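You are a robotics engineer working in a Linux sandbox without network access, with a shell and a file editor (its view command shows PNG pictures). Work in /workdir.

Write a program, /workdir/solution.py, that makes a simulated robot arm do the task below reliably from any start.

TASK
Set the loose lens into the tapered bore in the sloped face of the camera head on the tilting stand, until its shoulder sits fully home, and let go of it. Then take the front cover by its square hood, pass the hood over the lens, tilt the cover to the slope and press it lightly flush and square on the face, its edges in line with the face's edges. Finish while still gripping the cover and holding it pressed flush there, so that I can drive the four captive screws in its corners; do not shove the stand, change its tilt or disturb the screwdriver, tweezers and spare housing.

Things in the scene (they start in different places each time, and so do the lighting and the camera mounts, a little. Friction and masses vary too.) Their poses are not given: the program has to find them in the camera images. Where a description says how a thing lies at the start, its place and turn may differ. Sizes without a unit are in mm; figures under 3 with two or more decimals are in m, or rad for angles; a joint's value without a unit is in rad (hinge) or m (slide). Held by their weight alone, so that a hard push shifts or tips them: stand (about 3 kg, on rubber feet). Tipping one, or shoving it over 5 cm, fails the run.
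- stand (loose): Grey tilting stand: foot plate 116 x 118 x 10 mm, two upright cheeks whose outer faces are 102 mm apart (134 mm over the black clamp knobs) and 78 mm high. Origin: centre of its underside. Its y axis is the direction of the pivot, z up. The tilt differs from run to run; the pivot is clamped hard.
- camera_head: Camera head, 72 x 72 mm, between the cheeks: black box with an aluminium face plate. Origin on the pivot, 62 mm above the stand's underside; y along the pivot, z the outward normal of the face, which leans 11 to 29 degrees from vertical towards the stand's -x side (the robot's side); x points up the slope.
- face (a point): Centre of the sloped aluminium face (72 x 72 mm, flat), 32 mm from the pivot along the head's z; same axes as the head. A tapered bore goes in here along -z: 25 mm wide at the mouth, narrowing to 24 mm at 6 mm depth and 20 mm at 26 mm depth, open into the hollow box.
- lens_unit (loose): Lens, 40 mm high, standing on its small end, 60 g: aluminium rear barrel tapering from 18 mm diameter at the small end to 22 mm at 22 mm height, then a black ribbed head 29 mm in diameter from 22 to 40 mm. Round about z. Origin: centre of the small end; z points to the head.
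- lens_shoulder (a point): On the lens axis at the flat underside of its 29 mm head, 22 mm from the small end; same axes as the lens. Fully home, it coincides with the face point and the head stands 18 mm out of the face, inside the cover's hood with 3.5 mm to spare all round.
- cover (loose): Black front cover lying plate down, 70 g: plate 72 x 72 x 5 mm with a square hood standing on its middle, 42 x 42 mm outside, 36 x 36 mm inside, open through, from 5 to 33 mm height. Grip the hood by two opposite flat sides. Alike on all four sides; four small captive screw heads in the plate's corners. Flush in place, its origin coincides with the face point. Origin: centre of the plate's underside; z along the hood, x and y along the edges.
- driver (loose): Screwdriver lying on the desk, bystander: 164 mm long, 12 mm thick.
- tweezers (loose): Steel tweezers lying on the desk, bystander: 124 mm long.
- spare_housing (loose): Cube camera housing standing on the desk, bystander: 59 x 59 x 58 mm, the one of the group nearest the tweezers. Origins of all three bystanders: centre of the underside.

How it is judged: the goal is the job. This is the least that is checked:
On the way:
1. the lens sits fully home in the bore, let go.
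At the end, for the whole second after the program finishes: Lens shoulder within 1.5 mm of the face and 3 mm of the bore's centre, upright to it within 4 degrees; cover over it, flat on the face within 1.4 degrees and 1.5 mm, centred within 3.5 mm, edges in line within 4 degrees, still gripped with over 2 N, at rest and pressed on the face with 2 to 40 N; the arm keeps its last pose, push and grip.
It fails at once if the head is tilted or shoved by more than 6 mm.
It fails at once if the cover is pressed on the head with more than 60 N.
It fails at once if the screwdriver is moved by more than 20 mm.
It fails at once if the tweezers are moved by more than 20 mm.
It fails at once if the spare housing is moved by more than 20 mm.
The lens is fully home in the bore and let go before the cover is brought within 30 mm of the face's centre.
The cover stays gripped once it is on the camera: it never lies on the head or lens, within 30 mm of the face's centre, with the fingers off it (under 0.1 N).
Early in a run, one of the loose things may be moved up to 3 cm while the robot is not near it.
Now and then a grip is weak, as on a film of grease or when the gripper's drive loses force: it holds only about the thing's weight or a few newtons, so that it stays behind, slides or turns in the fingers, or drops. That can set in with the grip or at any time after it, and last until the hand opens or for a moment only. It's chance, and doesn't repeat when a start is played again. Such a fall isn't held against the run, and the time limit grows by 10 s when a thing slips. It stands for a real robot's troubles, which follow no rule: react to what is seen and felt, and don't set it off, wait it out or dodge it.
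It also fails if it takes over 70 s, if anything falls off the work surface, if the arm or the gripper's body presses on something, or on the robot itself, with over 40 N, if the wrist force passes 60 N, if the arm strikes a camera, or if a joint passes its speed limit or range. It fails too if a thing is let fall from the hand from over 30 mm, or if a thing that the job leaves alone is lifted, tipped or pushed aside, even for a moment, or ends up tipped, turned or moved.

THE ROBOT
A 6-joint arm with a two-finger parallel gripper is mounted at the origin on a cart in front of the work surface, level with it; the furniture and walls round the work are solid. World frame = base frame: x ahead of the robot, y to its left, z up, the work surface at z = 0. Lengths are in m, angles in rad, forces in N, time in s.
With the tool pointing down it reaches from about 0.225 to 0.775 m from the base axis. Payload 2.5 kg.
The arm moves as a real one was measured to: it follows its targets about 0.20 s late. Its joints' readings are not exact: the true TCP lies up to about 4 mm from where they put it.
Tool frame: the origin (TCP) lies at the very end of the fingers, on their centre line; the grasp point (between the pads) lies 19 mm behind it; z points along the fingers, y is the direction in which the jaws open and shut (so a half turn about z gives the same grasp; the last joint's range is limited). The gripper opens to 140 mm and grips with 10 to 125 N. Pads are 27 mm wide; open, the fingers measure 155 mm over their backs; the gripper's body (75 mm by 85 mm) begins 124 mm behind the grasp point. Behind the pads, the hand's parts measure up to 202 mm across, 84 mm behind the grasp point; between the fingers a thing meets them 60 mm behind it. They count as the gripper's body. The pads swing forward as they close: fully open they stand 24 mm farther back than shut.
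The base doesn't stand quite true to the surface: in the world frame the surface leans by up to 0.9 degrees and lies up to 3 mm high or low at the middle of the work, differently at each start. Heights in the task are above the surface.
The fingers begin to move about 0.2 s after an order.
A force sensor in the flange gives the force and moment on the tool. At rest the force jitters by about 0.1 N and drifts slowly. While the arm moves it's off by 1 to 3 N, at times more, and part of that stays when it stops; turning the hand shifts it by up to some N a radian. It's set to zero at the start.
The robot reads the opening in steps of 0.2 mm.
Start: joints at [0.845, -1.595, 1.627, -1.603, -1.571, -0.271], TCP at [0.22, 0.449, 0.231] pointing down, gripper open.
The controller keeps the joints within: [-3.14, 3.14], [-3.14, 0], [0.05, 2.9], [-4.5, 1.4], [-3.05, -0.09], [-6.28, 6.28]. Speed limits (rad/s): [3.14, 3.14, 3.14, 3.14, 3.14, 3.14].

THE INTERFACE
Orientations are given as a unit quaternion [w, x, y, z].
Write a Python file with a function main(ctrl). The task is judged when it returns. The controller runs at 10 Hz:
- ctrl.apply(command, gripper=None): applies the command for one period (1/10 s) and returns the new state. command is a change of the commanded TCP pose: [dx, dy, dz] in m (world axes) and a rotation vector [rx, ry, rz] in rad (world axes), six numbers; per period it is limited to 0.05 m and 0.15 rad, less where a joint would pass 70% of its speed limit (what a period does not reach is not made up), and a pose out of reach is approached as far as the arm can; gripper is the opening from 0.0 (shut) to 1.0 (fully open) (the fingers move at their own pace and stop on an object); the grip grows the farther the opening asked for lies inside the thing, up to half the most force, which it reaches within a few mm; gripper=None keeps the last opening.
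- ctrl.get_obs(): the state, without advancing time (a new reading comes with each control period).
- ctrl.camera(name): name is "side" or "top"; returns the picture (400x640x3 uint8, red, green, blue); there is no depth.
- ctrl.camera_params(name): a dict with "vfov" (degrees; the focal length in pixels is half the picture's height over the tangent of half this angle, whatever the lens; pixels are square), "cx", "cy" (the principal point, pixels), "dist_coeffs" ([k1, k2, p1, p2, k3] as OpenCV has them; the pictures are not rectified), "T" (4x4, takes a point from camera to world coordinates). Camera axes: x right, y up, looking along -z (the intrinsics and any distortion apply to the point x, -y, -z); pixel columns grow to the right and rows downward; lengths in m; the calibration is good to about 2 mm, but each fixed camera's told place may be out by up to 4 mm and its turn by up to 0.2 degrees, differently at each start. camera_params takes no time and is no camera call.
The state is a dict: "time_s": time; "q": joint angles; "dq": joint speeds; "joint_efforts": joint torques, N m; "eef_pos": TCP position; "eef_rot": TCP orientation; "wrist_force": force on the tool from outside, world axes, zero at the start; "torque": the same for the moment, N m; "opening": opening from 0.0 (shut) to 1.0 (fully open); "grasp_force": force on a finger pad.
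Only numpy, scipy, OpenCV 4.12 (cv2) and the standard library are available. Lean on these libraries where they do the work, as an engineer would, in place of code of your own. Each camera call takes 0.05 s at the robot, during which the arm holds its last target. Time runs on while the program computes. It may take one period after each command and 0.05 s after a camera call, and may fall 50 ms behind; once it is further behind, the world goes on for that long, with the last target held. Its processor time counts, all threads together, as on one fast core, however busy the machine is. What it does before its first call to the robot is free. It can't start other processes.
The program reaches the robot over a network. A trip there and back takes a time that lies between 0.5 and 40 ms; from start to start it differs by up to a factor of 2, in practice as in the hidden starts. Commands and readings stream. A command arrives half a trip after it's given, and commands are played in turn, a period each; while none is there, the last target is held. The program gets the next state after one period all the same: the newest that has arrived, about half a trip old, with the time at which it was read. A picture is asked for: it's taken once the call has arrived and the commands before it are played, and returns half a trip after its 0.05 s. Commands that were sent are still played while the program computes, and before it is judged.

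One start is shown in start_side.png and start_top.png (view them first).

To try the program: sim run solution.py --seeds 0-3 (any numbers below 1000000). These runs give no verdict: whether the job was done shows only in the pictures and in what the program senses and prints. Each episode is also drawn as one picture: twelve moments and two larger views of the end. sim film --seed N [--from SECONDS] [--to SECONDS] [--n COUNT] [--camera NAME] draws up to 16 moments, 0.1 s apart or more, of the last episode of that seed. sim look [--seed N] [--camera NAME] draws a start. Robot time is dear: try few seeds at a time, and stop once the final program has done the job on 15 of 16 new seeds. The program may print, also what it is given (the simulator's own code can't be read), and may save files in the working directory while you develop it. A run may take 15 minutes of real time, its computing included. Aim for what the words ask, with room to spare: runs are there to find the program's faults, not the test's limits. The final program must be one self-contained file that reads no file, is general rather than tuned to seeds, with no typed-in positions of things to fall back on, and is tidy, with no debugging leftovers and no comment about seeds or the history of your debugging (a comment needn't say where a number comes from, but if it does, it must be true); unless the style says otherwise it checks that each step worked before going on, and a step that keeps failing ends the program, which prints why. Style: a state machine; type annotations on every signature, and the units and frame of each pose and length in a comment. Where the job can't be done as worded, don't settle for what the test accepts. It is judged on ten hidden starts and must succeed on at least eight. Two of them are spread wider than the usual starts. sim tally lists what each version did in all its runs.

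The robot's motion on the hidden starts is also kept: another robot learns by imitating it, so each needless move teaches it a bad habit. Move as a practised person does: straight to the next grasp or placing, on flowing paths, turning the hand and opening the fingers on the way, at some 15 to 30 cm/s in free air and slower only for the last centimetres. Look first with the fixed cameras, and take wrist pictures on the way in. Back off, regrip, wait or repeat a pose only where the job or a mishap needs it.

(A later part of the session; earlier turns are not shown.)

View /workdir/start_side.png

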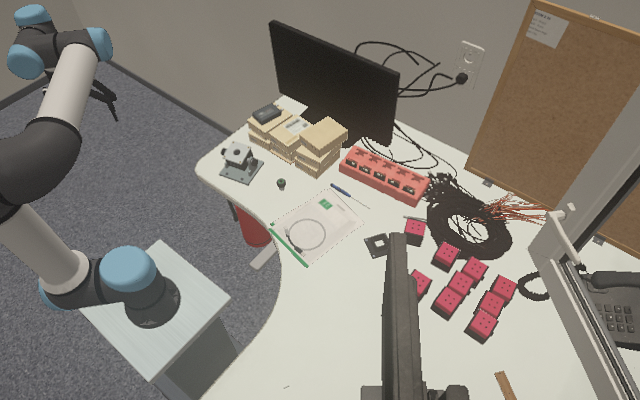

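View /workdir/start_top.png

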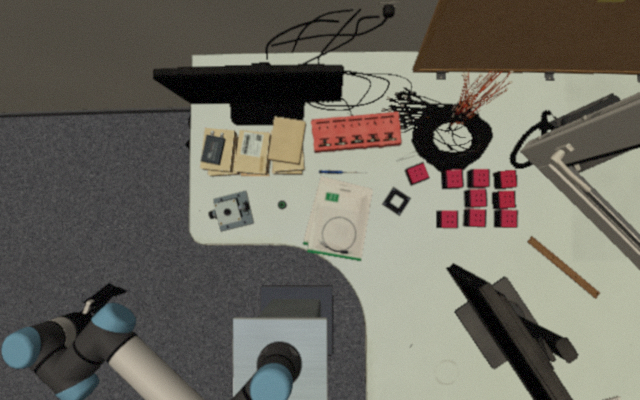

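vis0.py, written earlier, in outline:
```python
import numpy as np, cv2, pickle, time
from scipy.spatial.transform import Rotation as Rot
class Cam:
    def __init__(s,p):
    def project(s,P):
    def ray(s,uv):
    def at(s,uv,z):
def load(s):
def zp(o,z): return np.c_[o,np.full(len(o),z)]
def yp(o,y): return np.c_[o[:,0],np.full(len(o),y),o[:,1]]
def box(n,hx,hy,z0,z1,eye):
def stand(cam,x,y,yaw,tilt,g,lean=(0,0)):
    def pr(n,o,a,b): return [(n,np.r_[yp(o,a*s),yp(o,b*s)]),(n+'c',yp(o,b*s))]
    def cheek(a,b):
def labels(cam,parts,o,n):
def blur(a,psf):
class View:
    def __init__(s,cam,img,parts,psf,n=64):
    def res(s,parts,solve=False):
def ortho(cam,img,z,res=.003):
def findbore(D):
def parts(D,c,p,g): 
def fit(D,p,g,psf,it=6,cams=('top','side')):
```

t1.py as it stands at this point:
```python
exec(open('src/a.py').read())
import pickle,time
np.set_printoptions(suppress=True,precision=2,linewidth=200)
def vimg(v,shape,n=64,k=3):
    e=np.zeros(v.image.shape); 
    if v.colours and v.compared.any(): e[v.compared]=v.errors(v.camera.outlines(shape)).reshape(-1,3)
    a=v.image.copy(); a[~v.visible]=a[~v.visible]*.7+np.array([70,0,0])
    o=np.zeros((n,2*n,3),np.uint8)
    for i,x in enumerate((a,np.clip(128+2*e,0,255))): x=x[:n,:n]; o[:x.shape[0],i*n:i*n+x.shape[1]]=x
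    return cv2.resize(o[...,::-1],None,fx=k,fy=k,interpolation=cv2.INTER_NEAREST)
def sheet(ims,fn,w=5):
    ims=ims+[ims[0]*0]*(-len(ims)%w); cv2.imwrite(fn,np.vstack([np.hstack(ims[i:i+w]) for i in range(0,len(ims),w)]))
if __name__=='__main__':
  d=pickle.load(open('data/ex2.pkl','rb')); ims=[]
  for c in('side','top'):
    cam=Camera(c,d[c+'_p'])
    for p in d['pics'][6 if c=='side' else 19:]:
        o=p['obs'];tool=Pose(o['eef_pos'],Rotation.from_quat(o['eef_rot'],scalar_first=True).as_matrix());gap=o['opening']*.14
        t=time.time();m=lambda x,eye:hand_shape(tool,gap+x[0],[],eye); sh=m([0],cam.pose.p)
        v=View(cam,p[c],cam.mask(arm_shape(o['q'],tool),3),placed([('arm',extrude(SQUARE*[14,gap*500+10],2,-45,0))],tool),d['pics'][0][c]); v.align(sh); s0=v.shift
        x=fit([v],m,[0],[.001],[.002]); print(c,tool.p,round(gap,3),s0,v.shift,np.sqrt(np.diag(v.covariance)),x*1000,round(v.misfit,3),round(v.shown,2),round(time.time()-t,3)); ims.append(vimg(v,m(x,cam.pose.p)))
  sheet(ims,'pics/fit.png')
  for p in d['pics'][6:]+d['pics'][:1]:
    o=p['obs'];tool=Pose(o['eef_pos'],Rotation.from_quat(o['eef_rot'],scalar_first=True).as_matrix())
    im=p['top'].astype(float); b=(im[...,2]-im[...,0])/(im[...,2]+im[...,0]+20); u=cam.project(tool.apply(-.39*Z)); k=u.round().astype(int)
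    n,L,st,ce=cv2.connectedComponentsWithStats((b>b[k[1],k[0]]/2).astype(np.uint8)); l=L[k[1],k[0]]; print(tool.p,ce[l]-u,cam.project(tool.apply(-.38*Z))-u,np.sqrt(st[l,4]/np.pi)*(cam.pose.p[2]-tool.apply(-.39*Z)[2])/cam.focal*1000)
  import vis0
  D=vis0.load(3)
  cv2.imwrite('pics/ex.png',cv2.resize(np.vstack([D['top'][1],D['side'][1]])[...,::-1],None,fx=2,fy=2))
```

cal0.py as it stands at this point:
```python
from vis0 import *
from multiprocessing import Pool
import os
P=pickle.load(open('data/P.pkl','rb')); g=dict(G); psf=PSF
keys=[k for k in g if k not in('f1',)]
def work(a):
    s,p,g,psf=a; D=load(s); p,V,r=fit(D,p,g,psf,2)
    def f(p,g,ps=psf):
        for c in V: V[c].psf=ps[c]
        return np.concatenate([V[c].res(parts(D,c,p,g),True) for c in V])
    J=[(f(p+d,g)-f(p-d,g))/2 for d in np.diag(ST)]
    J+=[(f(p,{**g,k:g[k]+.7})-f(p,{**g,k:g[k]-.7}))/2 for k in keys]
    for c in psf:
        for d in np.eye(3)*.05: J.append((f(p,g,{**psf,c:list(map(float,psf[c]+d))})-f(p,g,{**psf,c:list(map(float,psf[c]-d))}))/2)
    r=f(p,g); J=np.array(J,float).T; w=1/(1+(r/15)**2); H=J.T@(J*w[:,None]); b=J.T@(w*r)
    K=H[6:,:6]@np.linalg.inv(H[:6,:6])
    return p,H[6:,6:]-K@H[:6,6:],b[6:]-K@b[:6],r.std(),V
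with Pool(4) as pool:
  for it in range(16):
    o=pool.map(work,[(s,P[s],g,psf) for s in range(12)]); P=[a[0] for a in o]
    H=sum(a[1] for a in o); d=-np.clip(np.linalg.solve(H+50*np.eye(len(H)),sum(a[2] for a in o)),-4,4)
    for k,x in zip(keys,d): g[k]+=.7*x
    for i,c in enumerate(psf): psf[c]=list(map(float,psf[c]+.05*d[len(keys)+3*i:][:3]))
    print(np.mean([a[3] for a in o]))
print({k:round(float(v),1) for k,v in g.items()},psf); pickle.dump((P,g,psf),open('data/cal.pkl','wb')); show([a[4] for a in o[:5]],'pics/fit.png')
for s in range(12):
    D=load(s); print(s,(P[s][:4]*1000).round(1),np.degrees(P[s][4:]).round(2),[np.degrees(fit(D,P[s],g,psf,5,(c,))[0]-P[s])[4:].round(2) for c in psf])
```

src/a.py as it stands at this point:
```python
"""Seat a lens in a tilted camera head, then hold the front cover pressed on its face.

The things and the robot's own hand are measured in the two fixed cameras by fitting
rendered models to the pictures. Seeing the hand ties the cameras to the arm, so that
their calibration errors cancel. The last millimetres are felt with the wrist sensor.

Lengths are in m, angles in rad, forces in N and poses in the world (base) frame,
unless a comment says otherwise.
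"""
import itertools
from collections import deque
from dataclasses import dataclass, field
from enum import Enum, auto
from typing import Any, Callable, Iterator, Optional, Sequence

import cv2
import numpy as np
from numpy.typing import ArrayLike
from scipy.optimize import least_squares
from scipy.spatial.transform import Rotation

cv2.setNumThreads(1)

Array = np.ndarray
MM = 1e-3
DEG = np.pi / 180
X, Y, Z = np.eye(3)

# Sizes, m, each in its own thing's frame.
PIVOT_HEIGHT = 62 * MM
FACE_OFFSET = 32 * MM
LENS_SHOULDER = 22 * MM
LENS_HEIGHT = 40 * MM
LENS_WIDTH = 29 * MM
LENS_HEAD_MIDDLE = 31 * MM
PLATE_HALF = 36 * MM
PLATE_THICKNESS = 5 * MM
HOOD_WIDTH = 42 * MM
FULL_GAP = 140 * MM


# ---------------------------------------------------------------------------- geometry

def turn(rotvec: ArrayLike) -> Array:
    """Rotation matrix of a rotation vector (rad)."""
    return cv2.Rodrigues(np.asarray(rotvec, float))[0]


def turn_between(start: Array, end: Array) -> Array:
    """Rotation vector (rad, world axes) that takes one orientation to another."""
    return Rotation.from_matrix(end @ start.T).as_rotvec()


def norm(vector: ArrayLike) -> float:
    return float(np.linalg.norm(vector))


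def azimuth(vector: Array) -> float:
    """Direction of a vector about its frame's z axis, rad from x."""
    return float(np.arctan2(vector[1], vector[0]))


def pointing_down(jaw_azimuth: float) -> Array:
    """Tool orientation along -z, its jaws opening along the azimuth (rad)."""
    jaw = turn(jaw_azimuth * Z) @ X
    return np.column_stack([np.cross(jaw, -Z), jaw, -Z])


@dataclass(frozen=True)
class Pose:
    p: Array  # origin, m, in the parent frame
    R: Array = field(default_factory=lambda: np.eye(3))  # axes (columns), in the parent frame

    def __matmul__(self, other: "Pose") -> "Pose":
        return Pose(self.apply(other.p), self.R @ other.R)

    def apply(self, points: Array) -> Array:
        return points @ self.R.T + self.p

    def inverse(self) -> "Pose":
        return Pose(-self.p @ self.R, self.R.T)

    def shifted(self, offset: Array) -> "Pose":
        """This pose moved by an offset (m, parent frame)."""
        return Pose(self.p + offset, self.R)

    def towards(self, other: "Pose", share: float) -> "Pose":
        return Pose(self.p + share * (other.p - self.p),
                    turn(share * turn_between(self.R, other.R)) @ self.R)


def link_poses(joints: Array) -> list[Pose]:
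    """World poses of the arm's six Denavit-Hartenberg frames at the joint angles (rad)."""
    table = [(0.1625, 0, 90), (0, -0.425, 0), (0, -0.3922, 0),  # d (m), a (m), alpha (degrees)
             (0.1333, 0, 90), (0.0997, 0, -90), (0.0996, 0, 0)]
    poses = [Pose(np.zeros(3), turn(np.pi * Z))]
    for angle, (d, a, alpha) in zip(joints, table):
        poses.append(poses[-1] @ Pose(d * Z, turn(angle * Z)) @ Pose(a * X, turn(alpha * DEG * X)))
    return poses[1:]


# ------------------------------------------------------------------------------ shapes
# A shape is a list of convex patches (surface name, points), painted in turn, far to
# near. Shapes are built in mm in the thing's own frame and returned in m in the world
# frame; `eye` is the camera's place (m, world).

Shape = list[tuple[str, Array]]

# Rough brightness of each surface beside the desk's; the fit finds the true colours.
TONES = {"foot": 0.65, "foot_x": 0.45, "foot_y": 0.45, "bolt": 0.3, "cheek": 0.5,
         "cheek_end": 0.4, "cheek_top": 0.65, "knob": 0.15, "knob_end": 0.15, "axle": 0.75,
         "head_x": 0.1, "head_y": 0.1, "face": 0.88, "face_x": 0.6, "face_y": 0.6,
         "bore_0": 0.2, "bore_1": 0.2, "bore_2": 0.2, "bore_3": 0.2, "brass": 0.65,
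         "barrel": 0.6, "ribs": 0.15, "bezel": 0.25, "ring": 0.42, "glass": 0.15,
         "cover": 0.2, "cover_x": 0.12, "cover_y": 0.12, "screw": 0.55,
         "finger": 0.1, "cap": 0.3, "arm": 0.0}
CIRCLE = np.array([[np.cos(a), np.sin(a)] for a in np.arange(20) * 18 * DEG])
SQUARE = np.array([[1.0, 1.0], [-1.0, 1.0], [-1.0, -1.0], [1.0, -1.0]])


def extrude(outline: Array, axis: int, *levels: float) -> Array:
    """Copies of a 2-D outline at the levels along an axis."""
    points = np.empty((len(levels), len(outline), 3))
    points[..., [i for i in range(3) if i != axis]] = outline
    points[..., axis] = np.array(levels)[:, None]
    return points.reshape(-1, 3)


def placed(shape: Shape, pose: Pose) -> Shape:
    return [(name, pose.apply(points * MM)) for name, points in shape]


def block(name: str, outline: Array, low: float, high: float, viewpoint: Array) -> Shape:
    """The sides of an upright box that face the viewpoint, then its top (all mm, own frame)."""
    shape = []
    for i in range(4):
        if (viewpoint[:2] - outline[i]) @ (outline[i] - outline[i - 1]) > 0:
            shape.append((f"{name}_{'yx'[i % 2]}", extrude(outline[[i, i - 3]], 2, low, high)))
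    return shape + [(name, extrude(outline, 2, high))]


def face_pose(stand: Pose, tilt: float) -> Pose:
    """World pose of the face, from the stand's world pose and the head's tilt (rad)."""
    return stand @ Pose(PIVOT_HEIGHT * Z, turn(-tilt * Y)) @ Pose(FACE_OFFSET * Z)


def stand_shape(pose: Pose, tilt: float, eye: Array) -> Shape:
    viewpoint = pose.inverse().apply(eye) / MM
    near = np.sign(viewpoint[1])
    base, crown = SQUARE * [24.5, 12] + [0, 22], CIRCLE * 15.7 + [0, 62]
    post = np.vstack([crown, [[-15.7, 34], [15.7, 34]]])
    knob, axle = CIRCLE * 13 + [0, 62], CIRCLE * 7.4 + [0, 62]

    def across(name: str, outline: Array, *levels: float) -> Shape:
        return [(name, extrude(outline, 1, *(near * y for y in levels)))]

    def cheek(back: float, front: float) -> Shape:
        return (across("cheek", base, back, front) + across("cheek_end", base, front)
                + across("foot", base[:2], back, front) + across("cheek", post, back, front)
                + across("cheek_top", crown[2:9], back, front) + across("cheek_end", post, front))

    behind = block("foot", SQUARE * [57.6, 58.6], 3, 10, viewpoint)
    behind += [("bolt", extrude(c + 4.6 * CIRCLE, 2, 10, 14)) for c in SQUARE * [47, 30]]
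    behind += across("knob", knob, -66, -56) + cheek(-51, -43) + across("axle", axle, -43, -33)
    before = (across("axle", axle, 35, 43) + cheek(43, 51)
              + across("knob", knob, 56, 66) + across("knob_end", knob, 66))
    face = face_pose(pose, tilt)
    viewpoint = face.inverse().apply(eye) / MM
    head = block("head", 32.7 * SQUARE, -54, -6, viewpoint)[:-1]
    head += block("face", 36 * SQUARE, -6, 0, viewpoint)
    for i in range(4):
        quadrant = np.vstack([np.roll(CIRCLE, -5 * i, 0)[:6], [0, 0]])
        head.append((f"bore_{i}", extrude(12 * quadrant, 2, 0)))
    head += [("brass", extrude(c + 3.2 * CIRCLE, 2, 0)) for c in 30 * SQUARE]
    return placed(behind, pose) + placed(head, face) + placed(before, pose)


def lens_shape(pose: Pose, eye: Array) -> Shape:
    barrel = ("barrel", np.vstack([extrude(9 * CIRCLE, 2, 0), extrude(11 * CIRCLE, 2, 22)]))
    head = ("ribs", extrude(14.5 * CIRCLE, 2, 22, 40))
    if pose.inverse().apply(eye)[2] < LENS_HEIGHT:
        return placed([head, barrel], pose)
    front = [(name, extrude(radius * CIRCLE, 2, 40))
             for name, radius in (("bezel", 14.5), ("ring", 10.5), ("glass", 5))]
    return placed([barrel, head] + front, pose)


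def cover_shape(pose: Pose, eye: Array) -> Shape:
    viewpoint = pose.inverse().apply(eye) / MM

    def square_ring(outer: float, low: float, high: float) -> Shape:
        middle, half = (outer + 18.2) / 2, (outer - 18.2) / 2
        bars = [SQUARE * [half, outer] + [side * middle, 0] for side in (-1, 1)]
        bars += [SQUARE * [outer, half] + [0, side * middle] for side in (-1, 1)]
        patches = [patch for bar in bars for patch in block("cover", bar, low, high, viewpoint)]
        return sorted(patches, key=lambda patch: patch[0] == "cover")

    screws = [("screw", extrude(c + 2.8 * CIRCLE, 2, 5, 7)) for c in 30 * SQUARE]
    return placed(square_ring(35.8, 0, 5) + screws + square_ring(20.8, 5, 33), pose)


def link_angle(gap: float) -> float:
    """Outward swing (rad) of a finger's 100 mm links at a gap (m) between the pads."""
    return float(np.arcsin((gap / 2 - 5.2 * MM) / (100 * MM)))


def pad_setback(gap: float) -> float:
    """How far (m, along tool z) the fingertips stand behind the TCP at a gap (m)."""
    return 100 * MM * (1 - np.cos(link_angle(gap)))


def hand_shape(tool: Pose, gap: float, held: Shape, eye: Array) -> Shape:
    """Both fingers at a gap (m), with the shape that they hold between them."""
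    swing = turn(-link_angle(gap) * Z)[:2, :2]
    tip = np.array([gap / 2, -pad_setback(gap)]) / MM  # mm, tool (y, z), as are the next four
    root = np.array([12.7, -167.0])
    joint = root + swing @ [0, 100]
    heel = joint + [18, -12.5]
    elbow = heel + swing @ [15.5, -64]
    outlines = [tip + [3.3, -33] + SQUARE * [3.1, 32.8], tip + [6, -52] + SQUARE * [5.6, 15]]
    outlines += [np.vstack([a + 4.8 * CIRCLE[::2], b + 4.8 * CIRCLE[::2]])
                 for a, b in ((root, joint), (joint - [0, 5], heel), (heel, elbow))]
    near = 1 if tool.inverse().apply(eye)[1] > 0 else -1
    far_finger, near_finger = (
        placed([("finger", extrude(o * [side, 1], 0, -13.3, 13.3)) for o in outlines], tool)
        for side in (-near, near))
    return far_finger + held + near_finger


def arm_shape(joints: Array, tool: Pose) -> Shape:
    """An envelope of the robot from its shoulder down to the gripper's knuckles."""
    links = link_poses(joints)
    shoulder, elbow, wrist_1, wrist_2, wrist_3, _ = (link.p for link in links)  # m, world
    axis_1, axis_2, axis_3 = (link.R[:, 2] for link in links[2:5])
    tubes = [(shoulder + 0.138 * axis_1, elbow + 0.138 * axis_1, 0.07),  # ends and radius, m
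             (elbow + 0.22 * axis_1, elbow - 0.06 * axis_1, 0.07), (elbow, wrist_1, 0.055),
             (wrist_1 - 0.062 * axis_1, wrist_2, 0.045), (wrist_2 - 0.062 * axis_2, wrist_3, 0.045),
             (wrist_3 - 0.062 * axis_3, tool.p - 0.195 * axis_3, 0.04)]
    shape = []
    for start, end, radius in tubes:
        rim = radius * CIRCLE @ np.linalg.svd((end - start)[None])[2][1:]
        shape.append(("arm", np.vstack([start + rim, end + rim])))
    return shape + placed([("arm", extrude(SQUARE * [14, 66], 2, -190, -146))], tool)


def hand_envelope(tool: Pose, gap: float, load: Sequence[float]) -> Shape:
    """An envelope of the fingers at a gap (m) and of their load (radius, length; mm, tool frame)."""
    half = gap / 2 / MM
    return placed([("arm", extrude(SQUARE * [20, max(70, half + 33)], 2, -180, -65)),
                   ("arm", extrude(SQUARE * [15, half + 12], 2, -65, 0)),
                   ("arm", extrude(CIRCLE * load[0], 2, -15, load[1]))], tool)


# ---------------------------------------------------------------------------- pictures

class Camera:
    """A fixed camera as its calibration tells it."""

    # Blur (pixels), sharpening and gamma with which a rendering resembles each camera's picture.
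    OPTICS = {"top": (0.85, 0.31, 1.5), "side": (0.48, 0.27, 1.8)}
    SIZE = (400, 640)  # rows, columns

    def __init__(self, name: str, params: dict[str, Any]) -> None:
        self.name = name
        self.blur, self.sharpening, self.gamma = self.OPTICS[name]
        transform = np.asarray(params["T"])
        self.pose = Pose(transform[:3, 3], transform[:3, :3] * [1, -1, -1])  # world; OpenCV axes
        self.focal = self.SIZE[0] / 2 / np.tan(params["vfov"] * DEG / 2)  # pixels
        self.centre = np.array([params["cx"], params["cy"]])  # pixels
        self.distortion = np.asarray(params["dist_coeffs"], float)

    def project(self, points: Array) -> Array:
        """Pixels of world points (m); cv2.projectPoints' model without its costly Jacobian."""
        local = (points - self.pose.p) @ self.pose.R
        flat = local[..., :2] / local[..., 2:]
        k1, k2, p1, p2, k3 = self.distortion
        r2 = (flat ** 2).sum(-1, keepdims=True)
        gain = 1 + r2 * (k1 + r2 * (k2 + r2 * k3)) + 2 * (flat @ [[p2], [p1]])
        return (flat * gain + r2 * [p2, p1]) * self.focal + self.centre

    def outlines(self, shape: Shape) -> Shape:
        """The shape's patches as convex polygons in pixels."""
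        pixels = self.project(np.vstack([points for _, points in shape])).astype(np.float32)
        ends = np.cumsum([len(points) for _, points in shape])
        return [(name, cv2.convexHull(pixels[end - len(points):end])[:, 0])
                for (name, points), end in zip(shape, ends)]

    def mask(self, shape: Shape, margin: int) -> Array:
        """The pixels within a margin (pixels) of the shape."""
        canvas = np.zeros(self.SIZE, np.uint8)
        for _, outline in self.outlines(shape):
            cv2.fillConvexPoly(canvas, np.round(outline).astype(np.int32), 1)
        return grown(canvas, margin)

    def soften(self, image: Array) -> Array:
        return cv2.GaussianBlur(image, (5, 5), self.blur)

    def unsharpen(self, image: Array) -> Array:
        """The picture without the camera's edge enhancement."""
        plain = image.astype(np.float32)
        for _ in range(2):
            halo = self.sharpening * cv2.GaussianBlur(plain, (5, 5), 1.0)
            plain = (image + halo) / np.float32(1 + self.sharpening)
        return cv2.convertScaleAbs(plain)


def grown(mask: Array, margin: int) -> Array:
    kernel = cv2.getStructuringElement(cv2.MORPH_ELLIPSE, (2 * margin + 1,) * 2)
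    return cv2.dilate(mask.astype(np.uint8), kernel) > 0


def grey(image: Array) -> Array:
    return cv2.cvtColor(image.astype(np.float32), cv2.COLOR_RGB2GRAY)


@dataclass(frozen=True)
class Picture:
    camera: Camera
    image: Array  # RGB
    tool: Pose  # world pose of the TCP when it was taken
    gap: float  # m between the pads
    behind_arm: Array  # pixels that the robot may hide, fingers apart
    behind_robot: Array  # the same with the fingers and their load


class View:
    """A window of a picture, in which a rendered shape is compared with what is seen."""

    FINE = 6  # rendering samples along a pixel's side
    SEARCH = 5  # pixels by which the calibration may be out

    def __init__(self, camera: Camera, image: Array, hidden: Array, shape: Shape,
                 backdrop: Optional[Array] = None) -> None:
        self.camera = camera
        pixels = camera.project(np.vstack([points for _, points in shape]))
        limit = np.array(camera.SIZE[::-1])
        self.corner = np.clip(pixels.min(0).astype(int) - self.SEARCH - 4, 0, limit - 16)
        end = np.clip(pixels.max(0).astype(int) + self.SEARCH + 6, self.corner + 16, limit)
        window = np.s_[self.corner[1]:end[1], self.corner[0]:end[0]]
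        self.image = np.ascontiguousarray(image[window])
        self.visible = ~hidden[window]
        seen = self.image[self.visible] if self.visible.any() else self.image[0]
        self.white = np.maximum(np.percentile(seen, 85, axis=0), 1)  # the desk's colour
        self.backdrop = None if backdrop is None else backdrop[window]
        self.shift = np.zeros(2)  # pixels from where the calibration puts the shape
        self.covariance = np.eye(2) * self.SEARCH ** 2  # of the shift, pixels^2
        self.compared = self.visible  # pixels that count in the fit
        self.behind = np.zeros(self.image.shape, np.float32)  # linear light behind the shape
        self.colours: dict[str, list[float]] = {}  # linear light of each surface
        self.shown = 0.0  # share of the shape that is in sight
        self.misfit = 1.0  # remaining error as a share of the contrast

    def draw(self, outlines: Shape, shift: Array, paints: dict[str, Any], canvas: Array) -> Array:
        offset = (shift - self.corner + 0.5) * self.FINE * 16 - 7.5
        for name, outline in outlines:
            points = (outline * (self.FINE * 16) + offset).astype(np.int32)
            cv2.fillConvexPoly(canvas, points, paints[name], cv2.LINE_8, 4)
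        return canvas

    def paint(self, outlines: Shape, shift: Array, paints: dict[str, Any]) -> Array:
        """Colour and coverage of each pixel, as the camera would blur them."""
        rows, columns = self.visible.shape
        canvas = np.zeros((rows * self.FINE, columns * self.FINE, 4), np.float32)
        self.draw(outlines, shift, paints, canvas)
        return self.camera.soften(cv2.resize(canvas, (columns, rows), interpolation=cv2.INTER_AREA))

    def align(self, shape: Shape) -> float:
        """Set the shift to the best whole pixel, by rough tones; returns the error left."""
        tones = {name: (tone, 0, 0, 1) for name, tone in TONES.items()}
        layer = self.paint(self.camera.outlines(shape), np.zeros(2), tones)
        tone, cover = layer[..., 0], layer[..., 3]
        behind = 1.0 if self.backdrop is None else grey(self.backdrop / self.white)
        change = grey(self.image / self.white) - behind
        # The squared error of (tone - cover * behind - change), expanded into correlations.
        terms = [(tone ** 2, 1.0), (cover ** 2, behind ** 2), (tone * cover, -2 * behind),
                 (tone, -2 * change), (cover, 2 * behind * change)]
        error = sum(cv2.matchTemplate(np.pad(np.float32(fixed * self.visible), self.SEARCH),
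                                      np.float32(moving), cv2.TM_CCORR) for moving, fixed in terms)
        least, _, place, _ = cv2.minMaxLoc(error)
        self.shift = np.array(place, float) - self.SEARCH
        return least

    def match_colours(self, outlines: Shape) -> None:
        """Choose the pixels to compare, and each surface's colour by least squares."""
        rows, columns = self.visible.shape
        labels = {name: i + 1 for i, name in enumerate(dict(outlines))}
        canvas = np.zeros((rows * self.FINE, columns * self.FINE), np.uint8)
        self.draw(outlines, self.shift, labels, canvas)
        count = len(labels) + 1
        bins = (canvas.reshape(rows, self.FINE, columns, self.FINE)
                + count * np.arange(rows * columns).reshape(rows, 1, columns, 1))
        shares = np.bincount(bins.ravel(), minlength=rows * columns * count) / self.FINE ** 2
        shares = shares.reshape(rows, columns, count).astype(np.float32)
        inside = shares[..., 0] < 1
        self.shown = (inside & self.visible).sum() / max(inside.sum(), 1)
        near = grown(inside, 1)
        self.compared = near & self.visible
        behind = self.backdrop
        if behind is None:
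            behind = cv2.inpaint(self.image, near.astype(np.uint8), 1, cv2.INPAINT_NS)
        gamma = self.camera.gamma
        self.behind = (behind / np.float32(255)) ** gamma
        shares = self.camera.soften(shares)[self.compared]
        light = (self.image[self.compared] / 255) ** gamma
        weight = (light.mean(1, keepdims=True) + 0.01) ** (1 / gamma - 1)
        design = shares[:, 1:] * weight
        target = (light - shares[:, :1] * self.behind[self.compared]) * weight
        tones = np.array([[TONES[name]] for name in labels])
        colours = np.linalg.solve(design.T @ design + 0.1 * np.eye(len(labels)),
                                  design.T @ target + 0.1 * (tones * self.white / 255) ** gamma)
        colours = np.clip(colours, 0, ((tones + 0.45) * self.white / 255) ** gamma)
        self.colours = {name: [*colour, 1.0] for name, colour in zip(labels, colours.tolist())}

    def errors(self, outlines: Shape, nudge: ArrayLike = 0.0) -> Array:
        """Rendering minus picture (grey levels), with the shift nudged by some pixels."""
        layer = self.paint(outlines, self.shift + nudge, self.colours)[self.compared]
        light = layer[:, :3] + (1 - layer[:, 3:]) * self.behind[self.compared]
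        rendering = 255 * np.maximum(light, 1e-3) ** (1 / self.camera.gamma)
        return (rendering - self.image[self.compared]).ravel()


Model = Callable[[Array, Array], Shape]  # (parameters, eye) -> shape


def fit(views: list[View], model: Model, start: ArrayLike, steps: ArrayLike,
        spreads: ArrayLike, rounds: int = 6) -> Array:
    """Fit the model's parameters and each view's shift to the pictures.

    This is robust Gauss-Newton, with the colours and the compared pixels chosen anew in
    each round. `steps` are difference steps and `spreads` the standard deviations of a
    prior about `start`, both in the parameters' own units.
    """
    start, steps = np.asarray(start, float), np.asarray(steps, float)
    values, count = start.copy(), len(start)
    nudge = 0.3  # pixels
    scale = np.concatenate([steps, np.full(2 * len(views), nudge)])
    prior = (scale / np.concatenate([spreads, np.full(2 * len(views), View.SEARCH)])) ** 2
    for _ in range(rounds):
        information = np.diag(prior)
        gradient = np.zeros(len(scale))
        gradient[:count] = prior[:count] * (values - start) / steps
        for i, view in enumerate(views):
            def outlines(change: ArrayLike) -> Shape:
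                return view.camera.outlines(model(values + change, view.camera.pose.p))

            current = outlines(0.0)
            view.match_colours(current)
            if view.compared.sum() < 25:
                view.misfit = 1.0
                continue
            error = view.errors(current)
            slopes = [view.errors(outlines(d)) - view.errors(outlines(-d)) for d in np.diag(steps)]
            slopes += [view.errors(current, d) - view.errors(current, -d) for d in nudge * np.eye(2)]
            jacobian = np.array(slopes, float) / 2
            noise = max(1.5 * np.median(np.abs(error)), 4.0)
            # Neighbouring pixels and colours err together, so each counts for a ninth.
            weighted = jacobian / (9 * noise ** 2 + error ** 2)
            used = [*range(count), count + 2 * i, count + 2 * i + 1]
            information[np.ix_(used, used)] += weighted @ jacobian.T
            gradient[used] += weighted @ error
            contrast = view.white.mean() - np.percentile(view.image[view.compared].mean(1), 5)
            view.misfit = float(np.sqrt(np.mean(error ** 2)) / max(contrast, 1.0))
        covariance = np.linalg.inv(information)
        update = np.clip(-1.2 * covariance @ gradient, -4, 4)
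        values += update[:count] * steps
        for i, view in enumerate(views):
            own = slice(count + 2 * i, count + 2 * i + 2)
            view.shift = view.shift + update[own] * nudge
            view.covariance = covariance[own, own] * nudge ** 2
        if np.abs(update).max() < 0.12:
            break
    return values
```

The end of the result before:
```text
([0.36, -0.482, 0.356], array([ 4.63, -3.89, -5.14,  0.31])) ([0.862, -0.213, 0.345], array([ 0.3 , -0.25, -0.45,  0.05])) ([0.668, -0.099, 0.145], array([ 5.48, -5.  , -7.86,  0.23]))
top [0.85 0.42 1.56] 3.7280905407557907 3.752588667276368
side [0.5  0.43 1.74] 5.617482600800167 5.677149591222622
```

```bash
cd /workdir; export OMP_NUM_THREADS=1 OPENBLAS_NUM_THREADS=1; sed -i 's/(0.85, 0.31, 1.5), "side": (0.48, 0.27, 1.8)/(0.85, 0.42, 1.56), "side": (0.5, 0.43, 1.74)/' src/a.py
cat > t3.py <<'E'
from t1 import *
import vis0
D=vis0.load(3)
def tri(a,b): r=least_squares(lambda p:np.r_[D['top'][0].project(p)-a,D['side'][0].project(p)-b],[.3,-.4,.3]); return r.x.round(3).tolist(),r.fun
print(tri((480,285),(391,238.5)),tri((296,161),(346,157)))
def hs(tool,gap,g):
    swing = turn(-link_angle(gap) * Z)[:2, :2]
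    tip = np.array([gap / 2, -pad_setback(gap)]) / MM
    root = np.array([g[0], g[1]]); joint = root + swing @ [0, 100]; heel = joint + g[2:4]; elbow = heel + swing @ [g[4], -64]
    o=[(tip+[g[5],-33]+SQUARE*[g[6],33],g[7]),(tip+[g[8],-52]+SQUARE*g[9:11],g[7])]
    o+=[(np.vstack([a+r*CIRCLE[::2],b+r*CIRCLE[::2]]),w) for a,b,r,w in((root,joint,g[11],g[12]),(joint-[0,g[13]],heel,g[14],g[7]),(heel,elbow,g[14],g[7]),(joint,joint,g[15],g[16]))]
    return placed([('finger',extrude(a*[s,1],0,-w,w)) for a,w in o for s in(1,-1)],tool)
g=np.array([12.7,-167,18,-12.5,15.5,3.3,3.3,13.5,6,5.8,15,5,13.5,5,5,2.5,19.])
d=pickle.load(open('data/ex2.pkl','rb')); V=[]
for c in('side','top'):
    cam=Camera(c,d[c+'_p'])
    for p in d['pics'][6:] if c=='side' else [d['pics'][i] for i in(19,20,22,23)]:
        o=p['obs'];tool=Pose(o['eef_pos'],Rotation.from_quat(o['eef_rot'],scalar_first=True).as_matrix());gap=o['opening']*.14
        cam=Camera(c,d[c+'_p']); 
        v=View(cam,cam.unsharpen(p[c]),cam.mask(arm_shape(o['q'],tool),3),placed([('arm',extrude(SQUARE*[14,gap*500+10],2,-45,0))],tool),cam.unsharpen(d['pics'][0][c])); v.align(hs(tool,gap,g)); v.a=(tool,gap); V.append(v)
m=lambda x,eye:hs(*next(v.a for v in V if v.camera.pose.p is eye),x)
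g=fit(V,m,g,g*0+.6,g*0+3,12); print(g)
for v in V: print(v.shift,round(v.misfit,3))
sheet([vimg(v,hs(*v.a,g),48,2) for v in V],'pics/fit.png',6)
E
python3 t3.py
```

```text
([0.308, -0.518, 0.453], array([-1.25,  1.03,  1.32, -0.09])) ([0.675, -0.098, 0.098], array([ 6.01, -5.48, -8.56,  0.25]))
[  13.05 -169.46   19.03   -9.07   12.76    3.66    3.52   12.86    6.36    6.18    6.17    5.75   12.09   13.01    4.36    4.04   18.28]
[0.25 0.67] 0.131
[0.26 0.66] 0.143
[0.19 0.66] 0.099
[0.25 0.67] 0.115
[0.25 0.88] 0.162
[0.24 0.76] 0.107
[0.59 0.95] 0.052
[0.59 1.08] 0.104
[0.62 1.24] 0.122
[0.59 0.95] 0.079
[0.65 0.88] 0.071
[0.42 0.91] 0.072
[0.61 1.07] 0.084
[0.65 1.01] 0.076
[0.46 0.99] 0.093
[0.64 1.  ] 0.073
[0.75 1.16] 0.069
[0.75 1.18] 0.1
[1.04 0.63] 0.051
[1.06 0.68] 0.053
[1.09 0.8 ] 0.051
[1.19 0.63] 0.058
```

```bash
cd /workdir; python3 - <<'E'
s=open('src/a.py').read()
a=s.index("    root = np.array([12.7"); b=s.index("    return far_finger + held")
s=s[:a]+'''    root = np.array([13.0, -169.5])
    joint = root + swing @ [0, 100]
    heel = joint + [19, -9]
    elbow = heel + swing @ [13, -64]

    def bar(start: Array, end: Array, radius: float) -> Array:
        return np.vstack([start + radius * CIRCLE[::2], end + radius * CIRCLE[::2]])

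    parts = [(tip + [3.6, -33] + SQUARE * [3.5, 33], 13),  # outline and half width, mm
             (tip + [6.4, -52] + SQUARE * 6.2, 13), (bar(root, joint, 5.7), 12),
             (bar(joint - [0, 13], heel, 4.4), 13), (bar(heel, elbow, 4.4), 13),
             (bar(joint, joint, 4), 18.3)]
    near = 1 if tool.inverse().apply(eye)[1] > 0 else -1
    far_finger, near_finger = (
        placed([("finger", extrude(outline * [side, 1], 0, -half, half))
                for outline, half in parts], tool) for side in (-near, near))
'''+s[b:]
s=s.replace('''    def outlines(self, shape: Shape)''','''    def slopes(self, point: Array) -> Array:
        """Pixels moved (2 x 3) per m that a world point moves."""
        return (self.project(point + MM * np.eye(3)) - self.project(point)).T / MM

    def point_at(self, pixel: ArrayLike, height: float) -> Array:
        """The world point (m) seen at a pixel, given its height (m)."""
        flat = (np.asarray(pixel, float) - self.centre) / self.focal
        flat = cv2.undistortPoints(flat[None, None], np.eye(3), self.distortion).ravel()
        ray = self.pose.R @ [*flat, 1]
        return self.pose.p + ray * (height - self.pose.p[2]) / ray[2]

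    def outlines(self, shape: Shape)''')
s=s.replace('''        self.covariance = np.eye(2) * self.SEARCH ** 2''','''        self.expected = np.zeros(2)  # the shift foreseen, pixels
        self.doubt = float(self.SEARCH)  # its standard deviation, pixels
        self.covariance = np.eye(2) * self.SEARCH ** 2''')
s=s.replace("np.full(2 * len(views), View.SEARCH)])) ** 2","np.repeat([v.doubt for v in views], 2)])) ** 2")
s=s.replace('''        gradient = np.zeros(len(scale))
        gradient[:count] = prior[:count] * (values - start) / steps
''','''        offsets = np.concatenate([values - start] + [v.shift - v.expected for v in views])
        gradient = prior * offsets / scale
''')
s=s.replace('"cap": 0.3, "arm": 0.0}','}').replace('0.1, }','0.1}')
open('src/a.py','w').write(s)
E
cat > src/b.py <<'E'
# ------------------------------------------------------------------------------- scene

class Kind(Enum):
    STAND = "stand"
    LENS = "lens"
    COVER = "cover"


@dataclass(frozen=True)
class Posture:
    """One way in which a thing rests on the desk, with the angles (rad) that this leaves free."""
    pose: Callable[[Array, Array], Pose]  # (world place of its mark, angles) -> its world pose
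    shape: Callable[[Pose, Array, Array], Shape]  # (its world pose, angles, eye) -> shape
    guesses: list[list[float]]
    spreads: list[float]


def stand_pose(bore: Array, angles: Array) -> Pose:
    """Angles: turn about the vertical, the head's tilt, and the desk's lean about x and y."""
    axes = turn([*angles[2:], 0]) @ turn(angles[0] * Z)
    offset = face_pose(Pose(np.zeros(3), axes), angles[1]).p
    return Pose((bore - offset) * [1, 1, 0], axes)


def upright_pose(middle: Array, angles: Array) -> Pose:
    """Angles: turn about the vertical, or none for a round thing."""
    return Pose(middle * [1, 1, 0], turn(np.sum(angles) * Z))


def fallen_pose(head: Array, angles: Array) -> Pose:
    """A lens on its side, its x axis down. Angles: azimuth of its z axis."""
    axes = turn(angles[0] * Z) @ turn(90 * DEG * Y)
    return Pose(np.array([*head[:2], LENS_WIDTH / 2]) - LENS_HEAD_MIDDLE * axes[:, 2], axes)


FALLEN = Posture(fallen_pose, lambda pose, _, eye: lens_shape(pose, eye),
                 [[a * DEG] for a in range(0, 360, 30)], [1.0])
POSTURES = {
    Kind.STAND: [Posture(stand_pose, lambda pose, angles, eye: stand_shape(pose, angles[1], eye),
                         [[a * DEG, 20 * DEG, 0, 0] for a in range(-36, 61, 12)],
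                         [1.0, 0.3, 0.4 * DEG, 0.4 * DEG])],
    Kind.LENS: [Posture(upright_pose, lambda pose, _, eye: lens_shape(pose, eye), [[]], []), FALLEN],
    Kind.COVER: [Posture(upright_pose, lambda pose, _, eye: cover_shape(pose, eye),
                         [[a * DEG] for a in range(0, 90, 15)], [1.0])],
}
# Height (m, above the desk) of the mark by which each thing is first spotted from above.
MARK_HEIGHT = {Kind.STAND: 92 * MM, Kind.LENS: 32 * MM, Kind.COVER: 10 * MM}
HELD_SHAPE = {Kind.LENS: lens_shape, Kind.COVER: cover_shape}
CAP_CENTRE = -0.372 * Z  # the wrist's blue cap, m, tool frame
MOST_MISFIT = {"top": 0.11, "side": 0.17}


@dataclass(frozen=True)
class Sighting:
    camera: Camera
    point: Array  # m, world
    shift: Array  # pixels from the point's projection to where it was seen
    covariance: Array  # pixels^2


@dataclass
class Thing:
    posture: Posture
    drawn: Pose  # world pose at which its model was rendered
    angles: Array  # rad, as the posture has them
    sightings: list[Sighting]
    pictures: dict[str, Picture]  # those it was measured in
    moved: bool = False

    def shape(self, camera: Camera) -> Shape:
        return self.posture.shape(self.drawn, self.angles, camera.pose.p)


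def exposed_like(image: Array, other: Array) -> Array:
    """A picture scaled to the exposure of another of the same scene."""
    sample, target = image[::8, ::8], other[::8, ::8]
    bright = sample.min(2) > np.median(sample)
    gain = np.median(target[bright] / sample[bright], axis=0)
    return cv2.transform(image, np.diag(gain))


def spot(kind: Kind, picture: Picture, barred: Array) -> Iterator[Array]:
    """Likely world places (m) of a thing's dark mark in the top picture, best first."""
    camera, height = picture.camera, MARK_HEIGHT[kind]
    pitch = (camera.pose.p[2] - height) / camera.focal / MM  # mm per pixel
    half = int((54 if kind is Kind.COVER else 25) / pitch)
    grid = np.dstack(np.mgrid[-half:half + 1, -half:half + 1]) * pitch
    if kind is Kind.COVER:
        radii = [np.abs(grid @ turn(a * DEG * Z)[:2, :2]).max(2) for a in range(0, 90, 15)]
        distances = [np.abs(radius - 26.5) - 9.5 for radius in radii]
    else:
        distances = [np.linalg.norm(grid, axis=2) - (12 if kind is Kind.STAND else 14)]
    brightness = picture.image[..., 0].astype(np.float32)
    templates = [np.float32(np.clip(d / 5 + 0.5, 0, 1)) for d in distances]
    score = np.max([cv2.matchTemplate(brightness, t, cv2.TM_CCOEFF_NORMED) for t in templates], 0)
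    window = np.ones((2 * half + 1,) * 2, np.uint8)
    faint = cv2.erode(brightness, window) > 0.7 * cv2.dilate(brightness, window)
    score = np.pad(score, half) * ~(barred | faint)
    for _ in range(40):
        _, best, _, pixel = cv2.minMaxLoc(score)
        if best < 0.5:
            return
        cv2.circle(score, pixel, half, 0, -1)
        place = camera.point_at(pixel, height)
        if place[0] > 0 and 0.225 < norm(place[:2]) < 0.8:
            yield place


def measure(kind: Kind, place: Array, pictures: dict[str, Picture]) -> Optional[Thing]:
    """Fit a thing's model about a world place (m); None if it is not plainly there."""
    def view_of(picture: Picture, shape: Shape) -> View:
        return View(picture.camera, picture.image, picture.behind_robot, shape)

    def model_of(posture: Posture) -> Model:
        return lambda angles, eye: posture.shape(posture.pose(place, angles), angles, eye)

    top = pictures["top"]
    options = [(posture, guess, model_of(posture)(np.array(guess), top.camera.pose.p))
               for posture in POSTURES[kind] for guess in posture.guesses]
    views = [view_of(top, options[0][2])]
    posture, angles, shape = min(options, key=lambda option: views[0].align(option[2]))
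    views[0].align(shape)
    model, steps = model_of(posture), np.full(len(angles), (5 if posture is FALLEN else 1) * DEG)
    rough = fit(views, lambda free, eye: model(np.array([*free, *angles[2:]]), eye),
                angles[:2], 1.5 * steps[:2], posture.spreads[:2], rounds=4)
    if views[0].misfit > MOST_MISFIT["top"] or views[0].shown < 0.9:
        return None
    angles = np.array([*rough, *angles[2:]])
    if "side" in pictures:
        shape = model(angles, pictures["side"].camera.pose.p)
        side = view_of(pictures["side"], shape)
        side.align(shape)
        fit([side], lambda *_: shape, [], [], [], rounds=3)
        clutter = np.mean(grey(side.behind)[side.compared] < 0.4 * grey(side.behind).max()) \
            if side.shown > 0.9 else 1.0
        if side.misfit < MOST_MISFIT["side"] and clutter < (0.6 if kind is Kind.STAND else 0.03):
            views.append(side)
    angles = fit(views, model, angles, steps, posture.spreads, rounds=4)
    sightings = [Sighting(v.camera, place, v.shift, v.covariance) for v in views]
    return Thing(posture, posture.pose(place, angles), angles, sightings, pictures)


class Scene:
    """What the cameras have shown of the things, in the frame in which the arm reports itself."""

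    # Standard deviations of the unknowns: each camera's place (m) and turn (rad), then the
    # desk's height (m) at MIDDLE and its slopes along x and y.
    SPREADS = 2 * ([3 * MM] * 3 + [0.14 * DEG] * 3) + [2.2 * MM, 0.4 * DEG, 0.4 * DEG]
    CAMERA_TERMS = {"top": slice(0, 6), "side": slice(6, 12)}
    DESK_TERMS = slice(12, 15)
    MIDDLE = np.array([0.5, -0.15])  # of the work area, m, world x and y

    def __init__(self) -> None:
        self.things: dict[Kind, Thing] = {}
        self.history: list[Thing] = []  # every measurement, for what it tells of the cameras
        self.hand_sightings: list[Sighting] = []
        self.desk_points: list[Array] = []  # felt points of the desk, m, world
        self.backdrops: dict[str, Array] = {}  # each camera's latest picture without the robot

    def knows(self, kind: Kind) -> bool:
        return kind in self.things and not self.things[kind].moved

    def update(self, pictures: dict[str, Picture], wanted: Sequence[Kind]) -> None:
        """Notice things that have moved, and measure the wanted ones that are not known."""
        for name, picture in pictures.items():
            earlier = exposed_like(self.backdrops.get(name, picture.image), picture.image)
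            self.backdrops[name] = np.where(picture.behind_robot[..., None], earlier, picture.image)
            for kind, thing in self.things.items():
                thing.moved = thing.moved or self.looks_moved(kind, picture)
        top = pictures["top"]
        for kind in wanted:
            if self.knows(kind):
                continue
            barred = top.behind_robot.copy()
            for other in filter(self.knows, Kind):
                barred |= top.camera.mask(self.things[other].shape(top.camera), 1)
            for place in itertools.islice(spot(kind, top, barred), 5):
                thing = measure(kind, place, pictures)
                if thing:
                    self.things[kind] = thing
                    self.history.append(thing)
                    break

    def looks_moved(self, kind: Kind, picture: Picture) -> bool:
        thing, camera = self.things[kind], picture.camera
        if camera.name not in thing.pictures:
            return False
        before = thing.pictures[camera.name]
        area = camera.mask(thing.shape(camera), 2) & ~before.behind_robot & ~picture.behind_robot
        if kind is Kind.STAND:
            area &= ~camera.mask(self.seated_lens(camera), 6)
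        if area.sum() < 20:
            return False
        old = exposed_like(before.image, picture.image)[area].mean(1)
        changed = np.abs(picture.image[area].mean(1) - old) > max(0.13 * old.max(), 15)
        return bool(changed.sum() > 5 + 0.01 * area.sum())

    def seated_lens(self, camera: Camera) -> Shape:
        stand = self.things[Kind.STAND]
        face = face_pose(stand.drawn, stand.angles[1])
        return lens_shape(face @ Pose(-LENS_SHOULDER * Z), camera.pose.p)

    def shows_lens_home(self, pictures: dict[str, Picture]) -> Optional[bool]:
        """Whether the lens is seen home in the bore; None if the robot hides the face."""
        stand, verdicts = self.things[Kind.STAND], []
        for sighting in stand.sightings:
            camera = sighting.camera
            if camera.name not in pictures:
                continue
            picture, shape = pictures[camera.name], self.seated_lens(camera)
            empty = exposed_like(stand.pictures[camera.name].image, picture.image)
            view = View(camera, picture.image, picture.behind_robot, shape, empty)
            view.shift = view.expected = sighting.shift
            view.match_colours(camera.outlines(shape))
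            if view.shown > 0.9:
                fit([view], lambda *_: shape, [], [], [])
                off = norm(view.shift - sighting.shift) / norm(camera.slopes(sighting.point)[0])
                verdicts.append(view.misfit < 1.3 * MOST_MISFIT[camera.name] and off < 3 * MM)
        return all(verdicts) if verdicts else None

    def camera_terms(self, camera: Camera, point: Array, count: int) -> Array:
        """Pixel shift of a world point (m) per unit of each of the unknowns."""
        terms = np.zeros((2, count))
        lever = np.cross(np.eye(3), point - camera.pose.p).T
        terms[:, self.CAMERA_TERMS[camera.name]] = camera.slopes(point) @ np.hstack([np.eye(3), lever])
        return terms

    def desk_terms(self, point: Array) -> Array:
        return np.array([1, *(point[:2] - self.MIDDLE)])

    def adjust(self, site: Array) -> tuple[Array, Array]:
        """Least-squares unknowns and their covariance, for work at a world site (m).

        The unknowns are those of SPREADS, then x and y (m) of each measured thing from where
        it was drawn. The arm's own error varies with its pose, so sightings of the hand
        count less the farther they are from the site.
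        """
        spreads = np.array(self.SPREADS + [0.05] * 2 * len(self.history))
        count = len(spreads)
        rows, targets = [np.diag(1 / spreads)], [np.zeros(count)]

        def add(terms: Array, sighting: Sighting, doubt: float) -> None:
            weight = np.linalg.inv(np.linalg.cholesky(sighting.covariance + doubt ** 2 * np.eye(2)))
            rows.append(weight @ terms)
            targets.append(weight @ sighting.shift)

        for seen in self.hand_sightings:
            add(self.camera_terms(seen.camera, seen.point, count), seen,
                0.07 + 0.9 * norm(seen.point - site))
        for i, thing in enumerate(self.history):
            first = len(self.SPREADS) + 2 * i
            for seen in thing.sightings:
                terms = self.camera_terms(seen.camera, seen.point, count)
                slopes = seen.camera.slopes(seen.point)
                terms[:, self.DESK_TERMS] = np.outer(slopes[:, 2], self.desk_terms(seen.point))
                terms[:, first:first + 2] = slopes[:, :2]
                add(terms, seen, 0.12)
        for point in self.desk_points:
            terms = np.zeros((1, count))
            terms[0, self.DESK_TERMS] = self.desk_terms(point)
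            rows.append(terms / (0.6 * MM))
            targets.append(point[2:] / (0.6 * MM))
        design = np.vstack(rows)
        covariance = np.linalg.inv(design.T @ design)
        return covariance @ design.T @ np.concatenate(targets), covariance

    def desk_height(self, point: Array) -> float:
        """World z (m) of the desk under a world point (m)."""
        return float(self.desk_terms(point) @ self.adjust(point)[0][self.DESK_TERMS])

    def locate(self, kind: Kind) -> Pose:
        """Best world pose of a thing."""
        thing = self.things[kind]
        site = thing.sightings[0].point
        unknowns, _ = self.adjust(site)
        first = len(self.SPREADS) + 2 * [t is thing for t in self.history].index(True)
        return thing.drawn.shifted(np.array([*unknowns[first:first + 2], self.desk_height(site)]))

    def face(self) -> Pose:
        """Best world pose of the face."""
        return face_pose(self.locate(Kind.STAND), self.things[Kind.STAND].angles[1])

    def see_wrist(self, picture: Picture) -> None:
        """Sight the upright wrist's blue cap from above, where it hides the fingers."""
        camera, centre = picture.camera, picture.tool.apply(CAP_CENTRE)
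        pixel = camera.project(centre)
        patch = cv2.getRectSubPix(picture.image, (61, 61), tuple(pixel), patchType=cv2.CV_32F)
        blueness = (patch[..., 2] - patch[..., 0]) / (patch[..., 2] + patch[..., 0] + 20)
        blue = np.uint8(blueness > np.median(blueness[24:37, 24:37]) * 0.6)
        _, labels, stats, centroids = cv2.connectedComponentsWithStats(
            cv2.morphologyEx(blue, cv2.MORPH_OPEN, np.ones((5, 5), np.uint8)))
        cap = labels[30, 30]
        radius = np.sqrt(stats[cap, cv2.CC_STAT_AREA] / np.pi) / norm(camera.slopes(centre)[0])
        shift = centroids[cap] - 30
        if cap and 35 * MM < radius < 40 * MM and norm(shift) < 8:
            self.hand_sightings.append(Sighting(camera, centre, shift, 0.5 ** 2 * np.eye(2)))

    def see_hand(self, pictures: dict[str, Picture], gap: float, kind: Optional[Kind] = None,
                 held: Pose = Pose(np.zeros(3))) -> Pose:
        """Sight the fingers at a gap (m); returns the measured tool-frame pose of their load."""
        tools = {id(p.camera.pose.p): p.tool for p in pictures.values()}

        def slipped(values: Array) -> Pose:
            """Values: error of the gap, slide along tool x and z (m), turn about tool y (rad)."""
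            grip = -8 * MM * Z  # middle of the pinched area, m, tool frame
            return (Pose(grip + [values[1], 0, values[2]], turn(values[3] * Y))
                    @ held.shifted(-grip))

        def model(values: Array, eye: Array) -> Shape:
            tool = tools[id(eye)]
            load = HELD_SHAPE[kind](tool @ slipped(values), eye) if kind else []
            return hand_shape(tool, gap + values[0], load, eye)

        count = 4 if kind else 1
        views = []
        for name, picture in pictures.items():
            camera, tool = picture.camera, picture.tool
            extent = placed([("finger", extrude(SQUARE * [14, gap / 2 / MM + 8], 2, -35, 0))], tool)
            extent += HELD_SHAPE[kind](tool @ held, camera.pose.p) if kind else []
            view = View(camera, picture.image, picture.behind_arm, extent, self.backdrops[name])
            unknowns, covariance = self.adjust(tool.p)
            terms = self.camera_terms(camera, tool.p, len(unknowns))
            view.shift = view.expected = terms @ unknowns
            view.doubt = float(np.sqrt(np.trace(terms @ covariance @ terms.T))) + 0.1
            if view.doubt > 1.0 and not kind:
                view.align(model(np.zeros(count), camera.pose.p))
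            view.match_colours(camera.outlines(extent))
            if view.shown > 0.15:
                views.append(view)
        values = np.zeros(4)
        while views:
            values[:count] = fit(views, model, np.zeros(count), [MM, MM, MM, 2 * DEG][:count],
                                 [MM, 2 * MM, 2 * MM, 2 * DEG][:count])
            good = [v for v in views if v.misfit < MOST_MISFIT[v.camera.name]
                    and norm(v.shift - v.expected) < 3.5 * v.doubt]
            if len(good) == len(views):
                break
            views, values[:] = good, 0
        self.hand_sightings += [Sighting(v.camera, pictures[v.camera.name].tool.p, v.shift,
                                         v.covariance) for v in views]
        return slipped(values)

    def room(self, kind: Kind, points: Array) -> Array:
        """Distance (m) from world points (m) to anything but bare desk and this thing."""
        thing = self.things[kind]
        camera = thing.pictures["top"].camera
        darkest = cv2.medianBlur(self.backdrops["top"].min(2), 3)
        own = camera.mask(thing.shape(camera), 3)
        bare = (darkest > 0.75 * np.percentile(darkest[grown(own, 6) & ~own], 70)) | own
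        distance = cv2.distanceTransform(np.uint8(bare), cv2.DIST_L2, 5)
        pixels = np.clip(camera.project(points).round(), 0, np.array(camera.SIZE[::-1]) - 1)
        columns, rows = np.moveaxis(pixels.astype(int), -1, 0)
        return distance[rows, columns] * camera.pose.p[2] / camera.focal


E
cat > t4.py <<'E'
from t1 import *
import t1,glob,sys
exec(open('src/b.py').read(),t1.__dict__); from t1 import *
of=t1.fit; L=[]
def f(views,*a,**k):
    r=of(views,*a,**k); L.append([(v.camera.name[0],round(v.misfit,3)) for v in views]); 
    if len(views)>1: ims.extend(vimg(v,a[0](r,v.camera.pose.p),48,3) for v in views if len(r)<4)
    return r
t1.fit=f; ims=[]
for s in range(int(sys.argv[1]),int(sys.argv[2])):
    d=pickle.load(open(f'data/s{s if s<12 else 3}.pkl','rb')); o=d['obs'];tool=Pose(o['eef_pos'],Rotation.from_quat(o['eef_rot'],scalar_first=True).as_matrix()); P={}
    for c in('top','side')[:2 if s<12 else 1]:
        cam=Camera(c,d[c+'_p']); m=cam.mask(arm_shape(o['q'],tool),3); P[c]=Picture(cam,cam.unsharpen(d[c][0] if s<12 else cv2.imread(f'looks/top_{s}.png')[...,::-1]),tool,.14,m,m)
    S=Scene()
    for k in Kind:
        L.clear();t=time.time();S.update(P,[k]);t=time.time()-t
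        if k in S.things: T=S.things[k]; print(s,k.value,S.locate(k).p*1000,T.angles/DEG,[x.shift for x in T.sightings],round(t,2),L)
        else: print(s,k,'MISSING',L)
if ims: sheet(ims[:36],'pics/fit.png',6)
E
export OMP_NUM_THREADS=1 OPENBLAS_NUM_THREADS=1; python3 t4.py 0 24
```

View /workdir/pics/fit.png

```text
0 stand [543.51 128.95  -0.22] [-5.27 24.55  0.18  0.14] [array([-0.02,  0.57]), array([-1.95,  0.86])] 0.51 [[('t', 0.314)], [('t', 0.031)], [('s', 0.042)], [('t', 0.03), ('s', 0.041)]]
0 lens [557.86 -63.68   0.04] [] [array([-0.04,  0.25]), array([-1.88,  0.92])] 0.09 [[('t', 0.027)], [('s', 0.081)], [('t', 0.025), ('s', 0.08)]]
0 cover [ 485.07 -396.76   -0.87] [70.95] [array([-0.33, -0.04]), array([-2.03,  0.94])] 0.2 [[('t', 0.036)], [('s', 0.07)], [('t', 0.037), ('s', 0.067)]]
1 stand [512.78 148.59  -0.33] [21.31 16.69 -0.13  0.86] [array([-0.29, -0.19]), array([2.38, 0.36])] 0.38 [[('t', 0.034)], [('s', 0.046)], [('t', 0.03), ('s', 0.043)]]
1 lens [ 456.03 -465.17   -0.01] [] [array([-0.25, -0.39])] 0.08 [[('t', 0.036)], [('s', 0.179)], [('t', 0.035)]]
1 cover [504.18  -5.29  -0.18] [79.75] [array([-0.26, -0.33]), array([2.67, 0.27])] 0.15 [[('t', 0.04)], [('s', 0.053)], [('t', 0.04), ('s', 0.051)]]
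2 stand [531.35 173.54   0.63] [-3.14 21.35  0.2  -0.05] [array([ 0.08, -0.27]), array([-1.09, -1.27])] 0.37 [[('t', 0.03)], [('s', 0.037)], [('t', 0.03), ('s', 0.035)]]
2 lens [ 615.81 -268.83   -0.31] [] [array([ 0.39, -0.41]), array([-0.62, -0.75])] 0.09 [[('t', 0.027)], [('s', 0.091)], [('t', 0.025), ('s', 0.089)]]
2 cover [559.13 -53.16   0.54] [77.19] [array([-0.3 ,  0.01]), array([-1.57, -1.07])] 0.15 [[('t', 0.039)], [('s', 0.061)], [('t', 0.039), ('s', 0.061)]]
3 stand [533.29 112.29  -0.04] [11.02 13.87 -0.02 -0.4 ] [array([-0.37, -0.05]), array([ 0.06, -0.1 ])] 0.39 [[('t', 0.032)], [('s', 0.053)], [('t', 0.031), ('s', 0.051)]]
3 lens [432.1    0.44   0.02] [] [array([-0.01, -0.37]), array([ 0.33, -0.06])] 0.08 [[('t', 0.039)], [('s', 0.085)], [('t', 0.039), ('s', 0.087)]]
3 cover [ 404.61 -387.67   -0.54] [46.53] [array([0.31, 0.19]), array([-0.15,  0.84])] 0.18 [[('t', 0.042)], [('s', 0.054)], [('t', 0.043), ('s', 0.054)]]
Traceback (most recent call last):
  File "/workdir/t4.py", line 16, in <module>
    L.clear();t=time.time();S.update(P,[k]);t=time.time()-t
                            ~~~~~~~~^^^^^^^
  File "<string>", line 178, in update
  File "<string>", line 138, in measure
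  File "/workdir/t4.py", line 6, in f
    r=of(views,*a,**k); L.append([(v.camera.name[0],round(v.misfit,3)) for v in views]);
  File "<string>", line 470, in fit
  File "<string>", line 434, in errors
  File "<string>", line 382, in paint
  File "<string>", line 375, in draw
KeyError: 'foot_x'
```

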